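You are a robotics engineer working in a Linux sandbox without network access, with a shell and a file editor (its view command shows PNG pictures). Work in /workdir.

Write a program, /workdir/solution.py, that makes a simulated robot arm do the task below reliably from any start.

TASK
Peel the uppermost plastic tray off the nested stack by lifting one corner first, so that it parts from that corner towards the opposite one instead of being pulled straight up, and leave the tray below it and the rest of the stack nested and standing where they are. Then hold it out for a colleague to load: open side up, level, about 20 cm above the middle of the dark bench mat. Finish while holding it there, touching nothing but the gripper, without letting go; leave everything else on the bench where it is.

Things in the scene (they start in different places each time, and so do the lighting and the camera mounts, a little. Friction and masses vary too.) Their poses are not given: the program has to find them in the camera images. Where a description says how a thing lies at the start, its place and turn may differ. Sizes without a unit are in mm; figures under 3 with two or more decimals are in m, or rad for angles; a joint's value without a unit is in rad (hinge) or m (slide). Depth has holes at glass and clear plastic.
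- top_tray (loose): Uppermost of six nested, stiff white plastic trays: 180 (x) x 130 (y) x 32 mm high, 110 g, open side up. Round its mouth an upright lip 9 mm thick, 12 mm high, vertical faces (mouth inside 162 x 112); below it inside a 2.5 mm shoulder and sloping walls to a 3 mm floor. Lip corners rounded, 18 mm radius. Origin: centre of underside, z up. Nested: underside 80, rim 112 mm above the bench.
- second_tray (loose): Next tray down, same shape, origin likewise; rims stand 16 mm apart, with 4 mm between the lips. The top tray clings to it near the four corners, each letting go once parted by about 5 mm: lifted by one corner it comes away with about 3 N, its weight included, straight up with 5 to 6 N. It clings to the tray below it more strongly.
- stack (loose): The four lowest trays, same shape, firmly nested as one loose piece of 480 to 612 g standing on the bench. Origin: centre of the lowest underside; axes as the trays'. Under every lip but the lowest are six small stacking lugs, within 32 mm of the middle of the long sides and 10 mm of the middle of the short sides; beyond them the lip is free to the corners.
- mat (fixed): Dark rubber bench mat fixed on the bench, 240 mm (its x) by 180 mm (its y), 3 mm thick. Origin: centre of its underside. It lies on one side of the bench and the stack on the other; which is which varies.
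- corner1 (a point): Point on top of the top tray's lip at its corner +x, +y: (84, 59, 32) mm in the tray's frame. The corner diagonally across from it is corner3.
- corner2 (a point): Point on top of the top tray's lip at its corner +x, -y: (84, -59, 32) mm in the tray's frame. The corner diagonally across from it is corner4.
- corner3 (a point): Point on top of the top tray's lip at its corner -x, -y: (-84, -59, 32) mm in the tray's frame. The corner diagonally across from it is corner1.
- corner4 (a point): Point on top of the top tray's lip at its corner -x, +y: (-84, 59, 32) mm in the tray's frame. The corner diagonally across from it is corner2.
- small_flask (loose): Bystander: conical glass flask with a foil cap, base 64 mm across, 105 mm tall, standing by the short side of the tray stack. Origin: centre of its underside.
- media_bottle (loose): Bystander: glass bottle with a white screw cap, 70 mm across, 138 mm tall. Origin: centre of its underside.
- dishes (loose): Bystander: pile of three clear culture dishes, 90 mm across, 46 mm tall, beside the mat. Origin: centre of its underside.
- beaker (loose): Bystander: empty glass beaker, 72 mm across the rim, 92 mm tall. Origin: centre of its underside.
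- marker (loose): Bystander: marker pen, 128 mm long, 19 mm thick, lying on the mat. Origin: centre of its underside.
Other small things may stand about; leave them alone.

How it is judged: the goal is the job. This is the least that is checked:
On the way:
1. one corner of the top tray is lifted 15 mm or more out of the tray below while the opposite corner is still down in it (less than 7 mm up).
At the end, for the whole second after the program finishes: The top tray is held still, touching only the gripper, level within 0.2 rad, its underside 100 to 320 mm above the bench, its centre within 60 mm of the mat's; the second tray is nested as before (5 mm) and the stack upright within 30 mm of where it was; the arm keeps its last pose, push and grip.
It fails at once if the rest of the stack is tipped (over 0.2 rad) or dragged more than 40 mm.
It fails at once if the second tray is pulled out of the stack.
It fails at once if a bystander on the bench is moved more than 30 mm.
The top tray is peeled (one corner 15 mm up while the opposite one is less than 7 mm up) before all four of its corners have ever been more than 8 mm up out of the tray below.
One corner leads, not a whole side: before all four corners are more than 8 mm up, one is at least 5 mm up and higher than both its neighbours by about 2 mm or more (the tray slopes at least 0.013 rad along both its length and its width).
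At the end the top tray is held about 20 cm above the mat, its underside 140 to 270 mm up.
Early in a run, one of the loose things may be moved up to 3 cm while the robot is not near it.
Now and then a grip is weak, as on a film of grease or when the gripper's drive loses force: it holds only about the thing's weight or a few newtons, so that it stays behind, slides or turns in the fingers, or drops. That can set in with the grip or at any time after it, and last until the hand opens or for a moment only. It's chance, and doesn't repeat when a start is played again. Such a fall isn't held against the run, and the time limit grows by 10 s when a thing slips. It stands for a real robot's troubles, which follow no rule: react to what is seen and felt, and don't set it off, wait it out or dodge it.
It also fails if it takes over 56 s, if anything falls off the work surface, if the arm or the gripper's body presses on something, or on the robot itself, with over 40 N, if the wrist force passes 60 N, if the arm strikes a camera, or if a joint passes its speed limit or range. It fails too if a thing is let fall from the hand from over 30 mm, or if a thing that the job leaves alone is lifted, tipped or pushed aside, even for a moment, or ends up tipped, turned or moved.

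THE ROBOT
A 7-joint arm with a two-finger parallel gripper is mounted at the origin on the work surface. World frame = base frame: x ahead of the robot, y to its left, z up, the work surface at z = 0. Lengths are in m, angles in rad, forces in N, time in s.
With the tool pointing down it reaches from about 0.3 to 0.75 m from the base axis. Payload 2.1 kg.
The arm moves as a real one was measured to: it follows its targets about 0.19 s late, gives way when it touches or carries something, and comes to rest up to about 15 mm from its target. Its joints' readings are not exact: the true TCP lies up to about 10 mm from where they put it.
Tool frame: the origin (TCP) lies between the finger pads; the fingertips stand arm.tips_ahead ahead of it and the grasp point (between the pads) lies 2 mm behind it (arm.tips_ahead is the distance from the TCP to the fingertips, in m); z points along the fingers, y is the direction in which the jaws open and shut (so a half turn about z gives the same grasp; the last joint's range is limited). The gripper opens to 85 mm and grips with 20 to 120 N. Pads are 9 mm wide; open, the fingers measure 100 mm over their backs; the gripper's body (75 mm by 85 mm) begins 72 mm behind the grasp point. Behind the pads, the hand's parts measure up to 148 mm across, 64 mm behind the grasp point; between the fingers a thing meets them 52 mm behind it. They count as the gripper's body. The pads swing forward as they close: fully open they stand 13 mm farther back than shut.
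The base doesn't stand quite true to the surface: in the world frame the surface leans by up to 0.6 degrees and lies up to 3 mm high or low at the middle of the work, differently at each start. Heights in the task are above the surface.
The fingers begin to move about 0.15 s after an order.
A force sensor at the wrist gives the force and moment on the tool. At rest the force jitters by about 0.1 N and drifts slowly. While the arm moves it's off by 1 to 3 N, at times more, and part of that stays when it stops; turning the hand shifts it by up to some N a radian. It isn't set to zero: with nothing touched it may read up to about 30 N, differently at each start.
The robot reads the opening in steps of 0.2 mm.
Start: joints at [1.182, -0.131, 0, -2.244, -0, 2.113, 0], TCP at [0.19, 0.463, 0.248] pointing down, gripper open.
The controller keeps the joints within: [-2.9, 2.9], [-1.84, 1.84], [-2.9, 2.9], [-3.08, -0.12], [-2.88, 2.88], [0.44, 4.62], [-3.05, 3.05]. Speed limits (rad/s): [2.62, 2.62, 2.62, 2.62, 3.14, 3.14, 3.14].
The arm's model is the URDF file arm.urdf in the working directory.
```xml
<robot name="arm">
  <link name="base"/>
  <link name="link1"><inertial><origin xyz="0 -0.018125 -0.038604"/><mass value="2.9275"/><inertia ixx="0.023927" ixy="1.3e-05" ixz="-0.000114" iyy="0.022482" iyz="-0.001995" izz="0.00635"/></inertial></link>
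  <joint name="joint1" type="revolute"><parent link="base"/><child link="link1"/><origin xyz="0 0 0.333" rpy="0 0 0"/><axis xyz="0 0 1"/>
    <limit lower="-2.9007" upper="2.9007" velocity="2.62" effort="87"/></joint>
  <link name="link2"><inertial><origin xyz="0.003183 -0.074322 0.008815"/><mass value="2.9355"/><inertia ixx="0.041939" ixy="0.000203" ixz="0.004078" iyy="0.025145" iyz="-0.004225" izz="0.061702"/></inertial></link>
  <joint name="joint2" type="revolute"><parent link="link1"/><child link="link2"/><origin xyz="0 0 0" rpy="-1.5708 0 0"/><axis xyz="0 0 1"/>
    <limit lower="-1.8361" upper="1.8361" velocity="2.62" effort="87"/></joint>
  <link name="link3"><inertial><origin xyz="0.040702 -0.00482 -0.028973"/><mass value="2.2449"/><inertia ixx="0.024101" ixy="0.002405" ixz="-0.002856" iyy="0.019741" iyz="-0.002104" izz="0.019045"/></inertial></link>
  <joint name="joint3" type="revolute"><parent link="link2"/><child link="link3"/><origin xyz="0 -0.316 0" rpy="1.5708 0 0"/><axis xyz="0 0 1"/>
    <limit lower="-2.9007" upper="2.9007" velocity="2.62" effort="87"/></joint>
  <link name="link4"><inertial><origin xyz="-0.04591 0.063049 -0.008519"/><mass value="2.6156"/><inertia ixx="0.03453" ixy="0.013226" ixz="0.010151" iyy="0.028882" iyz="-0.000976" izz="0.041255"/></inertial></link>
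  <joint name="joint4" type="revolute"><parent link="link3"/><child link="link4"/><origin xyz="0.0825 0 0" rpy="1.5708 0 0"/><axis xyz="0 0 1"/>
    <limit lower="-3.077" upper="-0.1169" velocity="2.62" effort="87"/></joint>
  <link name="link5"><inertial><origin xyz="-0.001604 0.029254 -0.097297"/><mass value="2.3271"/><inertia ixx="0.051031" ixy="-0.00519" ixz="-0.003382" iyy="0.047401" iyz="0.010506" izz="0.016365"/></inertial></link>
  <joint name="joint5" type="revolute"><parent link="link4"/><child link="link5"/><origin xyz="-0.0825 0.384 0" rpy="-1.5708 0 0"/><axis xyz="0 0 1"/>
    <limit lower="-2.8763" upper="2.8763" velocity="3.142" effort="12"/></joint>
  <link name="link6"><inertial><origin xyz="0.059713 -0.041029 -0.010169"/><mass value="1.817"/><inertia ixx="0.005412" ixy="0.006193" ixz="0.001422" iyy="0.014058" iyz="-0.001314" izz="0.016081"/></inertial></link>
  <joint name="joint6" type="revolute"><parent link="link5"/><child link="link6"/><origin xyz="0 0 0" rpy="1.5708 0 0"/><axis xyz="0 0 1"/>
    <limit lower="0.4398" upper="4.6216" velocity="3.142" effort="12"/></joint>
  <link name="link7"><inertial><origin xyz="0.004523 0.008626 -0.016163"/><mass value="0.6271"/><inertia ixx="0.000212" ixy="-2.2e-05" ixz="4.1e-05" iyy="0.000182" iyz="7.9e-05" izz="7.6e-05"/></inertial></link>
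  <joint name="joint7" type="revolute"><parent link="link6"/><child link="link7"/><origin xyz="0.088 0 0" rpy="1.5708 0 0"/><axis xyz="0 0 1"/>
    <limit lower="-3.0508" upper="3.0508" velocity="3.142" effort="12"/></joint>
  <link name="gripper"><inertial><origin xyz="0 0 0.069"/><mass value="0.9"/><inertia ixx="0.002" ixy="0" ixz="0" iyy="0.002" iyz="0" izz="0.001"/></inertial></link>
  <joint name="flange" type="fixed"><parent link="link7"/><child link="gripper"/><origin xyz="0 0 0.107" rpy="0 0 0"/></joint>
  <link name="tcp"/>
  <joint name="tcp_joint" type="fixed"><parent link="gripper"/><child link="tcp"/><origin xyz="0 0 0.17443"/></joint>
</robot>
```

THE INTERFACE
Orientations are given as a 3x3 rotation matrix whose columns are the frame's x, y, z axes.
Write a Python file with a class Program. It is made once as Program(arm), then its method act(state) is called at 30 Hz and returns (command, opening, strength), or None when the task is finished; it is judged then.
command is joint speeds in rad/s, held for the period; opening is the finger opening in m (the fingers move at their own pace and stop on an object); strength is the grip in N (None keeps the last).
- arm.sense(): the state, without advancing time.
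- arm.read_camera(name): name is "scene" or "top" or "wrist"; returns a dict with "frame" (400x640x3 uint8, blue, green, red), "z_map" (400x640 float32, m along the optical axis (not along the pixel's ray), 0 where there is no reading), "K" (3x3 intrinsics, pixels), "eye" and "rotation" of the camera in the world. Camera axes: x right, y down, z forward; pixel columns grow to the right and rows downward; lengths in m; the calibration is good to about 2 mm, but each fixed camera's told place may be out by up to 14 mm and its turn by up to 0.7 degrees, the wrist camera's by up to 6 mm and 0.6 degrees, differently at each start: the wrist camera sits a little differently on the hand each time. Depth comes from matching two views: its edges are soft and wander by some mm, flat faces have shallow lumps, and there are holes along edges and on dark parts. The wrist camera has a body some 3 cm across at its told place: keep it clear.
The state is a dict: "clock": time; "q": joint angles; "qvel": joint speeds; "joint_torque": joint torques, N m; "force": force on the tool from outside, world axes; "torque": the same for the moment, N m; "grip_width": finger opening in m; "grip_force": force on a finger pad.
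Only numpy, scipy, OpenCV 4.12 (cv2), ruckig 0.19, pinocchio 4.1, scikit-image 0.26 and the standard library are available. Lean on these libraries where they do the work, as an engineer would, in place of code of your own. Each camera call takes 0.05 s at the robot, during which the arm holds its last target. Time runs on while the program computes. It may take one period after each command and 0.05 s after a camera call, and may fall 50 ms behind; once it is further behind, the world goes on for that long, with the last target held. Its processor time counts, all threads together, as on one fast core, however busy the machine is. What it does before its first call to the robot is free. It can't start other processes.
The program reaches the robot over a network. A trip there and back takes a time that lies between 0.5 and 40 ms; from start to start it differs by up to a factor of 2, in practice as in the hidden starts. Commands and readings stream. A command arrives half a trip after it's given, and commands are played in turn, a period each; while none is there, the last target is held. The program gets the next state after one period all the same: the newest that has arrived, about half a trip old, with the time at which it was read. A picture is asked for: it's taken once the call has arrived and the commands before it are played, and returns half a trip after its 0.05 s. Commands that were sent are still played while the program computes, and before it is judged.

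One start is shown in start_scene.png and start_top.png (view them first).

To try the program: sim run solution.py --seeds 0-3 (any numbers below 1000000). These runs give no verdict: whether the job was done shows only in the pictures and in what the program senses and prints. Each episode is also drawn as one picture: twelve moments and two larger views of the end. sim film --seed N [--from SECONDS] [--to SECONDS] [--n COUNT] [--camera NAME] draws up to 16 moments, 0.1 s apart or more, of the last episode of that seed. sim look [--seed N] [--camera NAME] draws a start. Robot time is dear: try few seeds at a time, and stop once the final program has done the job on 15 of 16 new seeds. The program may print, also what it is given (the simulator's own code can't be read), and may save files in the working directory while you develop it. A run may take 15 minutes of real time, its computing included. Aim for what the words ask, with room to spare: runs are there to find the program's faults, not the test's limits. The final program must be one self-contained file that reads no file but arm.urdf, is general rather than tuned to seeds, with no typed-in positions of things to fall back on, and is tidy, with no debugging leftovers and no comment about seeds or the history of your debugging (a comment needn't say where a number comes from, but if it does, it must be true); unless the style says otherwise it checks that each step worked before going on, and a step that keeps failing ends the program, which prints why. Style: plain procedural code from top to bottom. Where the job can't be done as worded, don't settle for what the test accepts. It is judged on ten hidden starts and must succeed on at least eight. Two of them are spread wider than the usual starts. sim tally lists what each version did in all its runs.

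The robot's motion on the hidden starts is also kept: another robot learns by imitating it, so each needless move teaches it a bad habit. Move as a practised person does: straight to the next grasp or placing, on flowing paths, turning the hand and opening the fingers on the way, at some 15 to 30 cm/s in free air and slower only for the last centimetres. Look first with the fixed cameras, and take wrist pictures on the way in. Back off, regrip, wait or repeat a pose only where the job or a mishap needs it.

View /workdir/start_scene.png

View /workdir/start_top.png

```bash
cd /workdir; ls -la; sim --help; sim run --help; sim look --help; sim film --help; nproc
```

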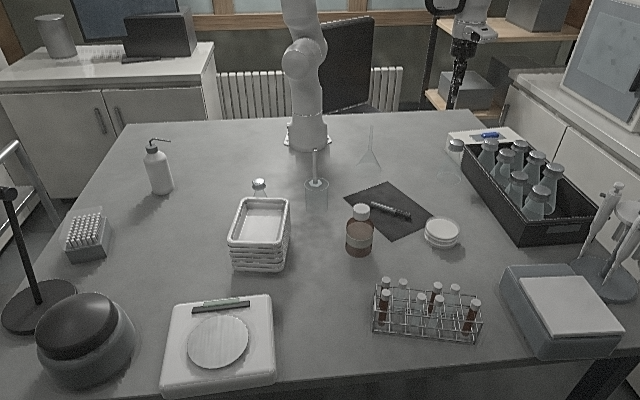

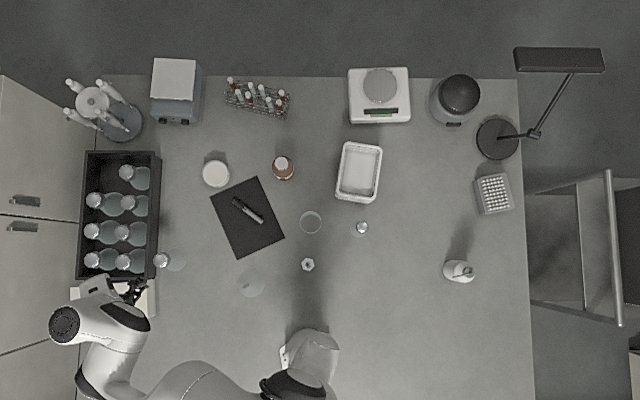

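```text
total 756
drwxr-xr-x  3 agent agent   4096 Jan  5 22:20 .
drwxr-xr-x 23 root  root    4096 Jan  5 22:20 ..
-rw-r--r--  1 agent agent   3549 Jan  1  1970 arm.urdf
drwxr-xr-x  2 agent agent   4096 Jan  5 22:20 pics
-rw-r--r--  1 agent agent 394209 Jan  1  1970 start_scene.png
-rw-r--r--  1 agent agent 356727 Jan  1  1970 start_top.png
usage: sim [-h] {run,look,film,tally} ...

positional arguments:
  {run,look,film,tally}

options:
  -h, --help            show this help message and exit
usage: sim run [-h] [--seeds SEEDS] [--film] program

positional arguments:
  program

options:
  -h, --help     show this help message and exit
  --seeds SEEDS
  --film
usage: sim look [-h] [--seed SEED] [--camera CAMERA]

options:
  -h, --help       show this help message and exit
  --seed SEED
  --camera CAMERA
usage: sim film [-h] [--seed SEED] [--from START] [--to STOP] [--n N]
                [--camera CAMERA]

options:
  -h, --help       show this help message and exit
  --seed SEED
  --from START
  --to STOP
  --n N
  --camera CAMERA
4
```

```bash
cd /workdir; mkdir -p dev data; cat > dev/grab.py <<'E'
import numpy as np, pickle, time
class Program:
    def __init__(s, arm):
        s.arm=arm
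    def act(s, st):
        d={n:s.arm.read_camera(n) for n in ("top","scene","wrist")}
        d['st']=st
        print(s.arm.tips_ahead, [a for a in dir(s.arm) if not a.startswith('_')], st)
        for n in ("top","scene","wrist"): print(n, d[n]['K'], d[n]['eye'], d[n]['rotation'])
        pickle.dump(d,open('/workdir/data/s_%d.pkl'%int(time.time()*1000),'wb'))
        return None
E
sim run dev/grab.py --seeds 0-0; ls data pics; for i in 1 2 3; do sim look --seed $i --camera top; done
```

```text
seed 0: ran (1.46 s)
  peaks (forces smoothed over 0.04 s; joint_speed as a share of its limit): {'wrist_N': 0.03, 'joint_speed': 0.0}
  printed:
    0.017 ['IKError', 'read_camera', 'sense', 'tips_ahead'] {'clock': 0.0, 'q': array([ 1.18199798e+00, -1.29870084e-01, -4.16424643e-05, -2.24290789e+00,
           -3.91655290e-08,  2.11253495e+00,  3.89964376e-06]), 'qvel': array([-0.00197093, -0.00127178, -0.00197587, -0.00032098,  0.00064504,
            0.00321163,  0.00044917]), 'joint_torque': array([-7.06012940e-02, -2.65875653e+01, -1.93758556e-01,  2.30803631e+01,
            6.80397576e-01,  2.37216582e+00,  2.56357956e-02]), 'force': array([ 2.80676617,  5.4023026 , -9.04934762]), 'torque': array([ 0.13206342, -0.17164009, -0.06350527]), 'grip_force': 0.0, 'grip_width': 0.08544600000000001}
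    top [[415.34495107   0.         318.70007872]
     [  0.         415.34495107 195.80318499]
     [  0.           0.           1.        ]] [ 0.35005431 -0.03613022  1.41605054] [[-0.01301814 -0.99163932  0.12838219]
     [-0.99990374  0.01352665  0.00308982]
     [-0.00480056 -0.1283296  -0.99171995]]
    scene [[390.35798524   0.         319.51925501]
     [  0.         390.35798524 202.2386263 ]
     [  0.           0.           1.        ]] [ 1.34396963 -0.11541378  0.74826919] [[ 0.10534911  0.60732126 -0.78744044]
     [ 0.99430854 -0.05168779  0.09316061]
     [ 0.01587737 -0.79277314 -0.60930998]]
    wrist [[290.89513685   0.         324.19621006]
     [  0.         290.89513685 203.18925793]
     [  0.           0.           1.        ]] [0.15140075 0.39102704 0.40143437] [[-9.25828475e-01  3.62373756e-01  1.07363385e-01]
     [ 3.77943921e-01  8.87561009e-01  2.63427121e-01]
     [ 1.67521044e-04  2.84465668e-01 -9.58686213e-01]]
1 run
data:
s_1799187820123.pkl

pics:
picture: /workdir/pics/look_1.png
picture: /workdir/pics/look_2.png
picture: /workdir/pics/look_3.png
```

```bash
cd /workdir; sim run dev/grab.py --seeds 1-11 | grep seed; ls data; cat > dev/v.py <<'E'
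import pickle,glob,cv2,numpy as np
D=[pickle.load(open(f,'rb')) for f in sorted(glob.glob('data/s_*.pkl'))]
for n in ('top','scene'):
    im=[d[n]['frame'] for d in D]
    cv2.imwrite(f'pics/all_{n}.png',np.vstack([np.hstack(im[i:i+3]) for i in range(0,12,3)]))
d=D[0]
out=[]
for n in ('top','scene','wrist'):
    c=d[n];z=c['z_map'];v,u=np.mgrid[:400,:640];K=c['K']
    P=np.stack([(u-K[0,2])/K[0,0]*z,(v-K[1,2])/K[1,1]*z,z],-1)@c['rotation'].T+c['eye']
    h=cv2.applyColorMap(np.clip((P[...,2]+.02)/.18*255,0,255).astype(np.uint8),cv2.COLORMAP_TURBO);h[z==0]=0
    out.append(np.hstack([c['frame'],h]))
cv2.imwrite('pics/h.png',np.vstack(out))
for d in D: print(d['top']['eye'],d['scene']['eye'],d['wrist']['eye'])
E
python3 dev/v.py
```

View /workdir/pics/all_top.png

View /workdir/pics/all_scene.png

View /workdir/pics/h.png

```text
seed 1: ran (1.46 s)
seed 2: ran (1.47 s)
seed 3: ran (1.46 s)
seed 4: ran (1.46 s)
seed 5: ran (1.46 s)
seed 6: ran (1.46 s)
seed 7: ran (1.46 s)
seed 8: ran (1.46 s)
seed 9: ran (1.46 s)
seed 10: ran (1.46 s)
seed 11: ran (1.46 s)
s_1799187820123.pkl
s_1799187836937.pkl
s_1799187836947.pkl
s_1799187837028.pkl
s_1799187837980.pkl
s_1799187841352.pkl
s_1799187841583.pkl
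s_1799187841617.pkl
s_1799187842805.pkl
s_1799187845545.pkl
s_1799187845743.pkl
s_1799187845793.pkl
[ 0.35005431 -0.03613022  1.41605054] [ 1.34396963 -0.11541378  0.74826919] [0.15140075 0.39102704 0.40143437]
[ 0.3383151  -0.01153116  1.44156661] [ 1.35930316 -0.10366964  0.72442892] [0.15141519 0.39101932 0.40142844]
[ 0.33866057 -0.02197122  1.43760499] [ 1.35517512 -0.1143757   0.73175596] [0.15143556 0.39101043 0.40143251]
[ 0.33424362 -0.01387289  1.42949789] [ 1.35585348 -0.12994348  0.69316847] [0.151394   0.3910311  0.40142634]
[ 0.33350808 -0.02639746  1.43208064] [ 1.36342615 -0.08832851  0.73054804] [0.15140151 0.39102922 0.40142593]
[ 0.3703216  -0.03190848  1.4295876 ] [ 1.35263048 -0.11158938  0.73393061] [0.15139315 0.39102991 0.40142812]
[ 0.31056766 -0.03979656  1.41458832] [ 1.33263717 -0.12754759  0.70660522] [0.15141998 0.39101572 0.40142968]
[ 0.336777   -0.01760615  1.41727387] [ 1.35411868 -0.12464863  0.72690176] [0.15140516 0.39102304 0.40143101]
[ 0.36331904 -0.01142952  1.43096841] [ 1.38417424 -0.10666281  0.69832415] [0.15141004 0.39102078 0.40142303]
[ 0.35165475 -0.00836563  1.43707235] [ 1.35126842 -0.09733238  0.7090694 ] [0.15140693 0.39103523 0.40142481]
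[ 0.32356506 -0.0208476   1.43855829] [ 1.33429361 -0.09030861  0.72594908] [0.15143729 0.39101221 0.40142138]
[ 0.37377452 -0.03722215  1.44246869] [ 1.35182194 -0.10184269  0.72376111] [0.15139132 0.39103375 0.40143092]
```

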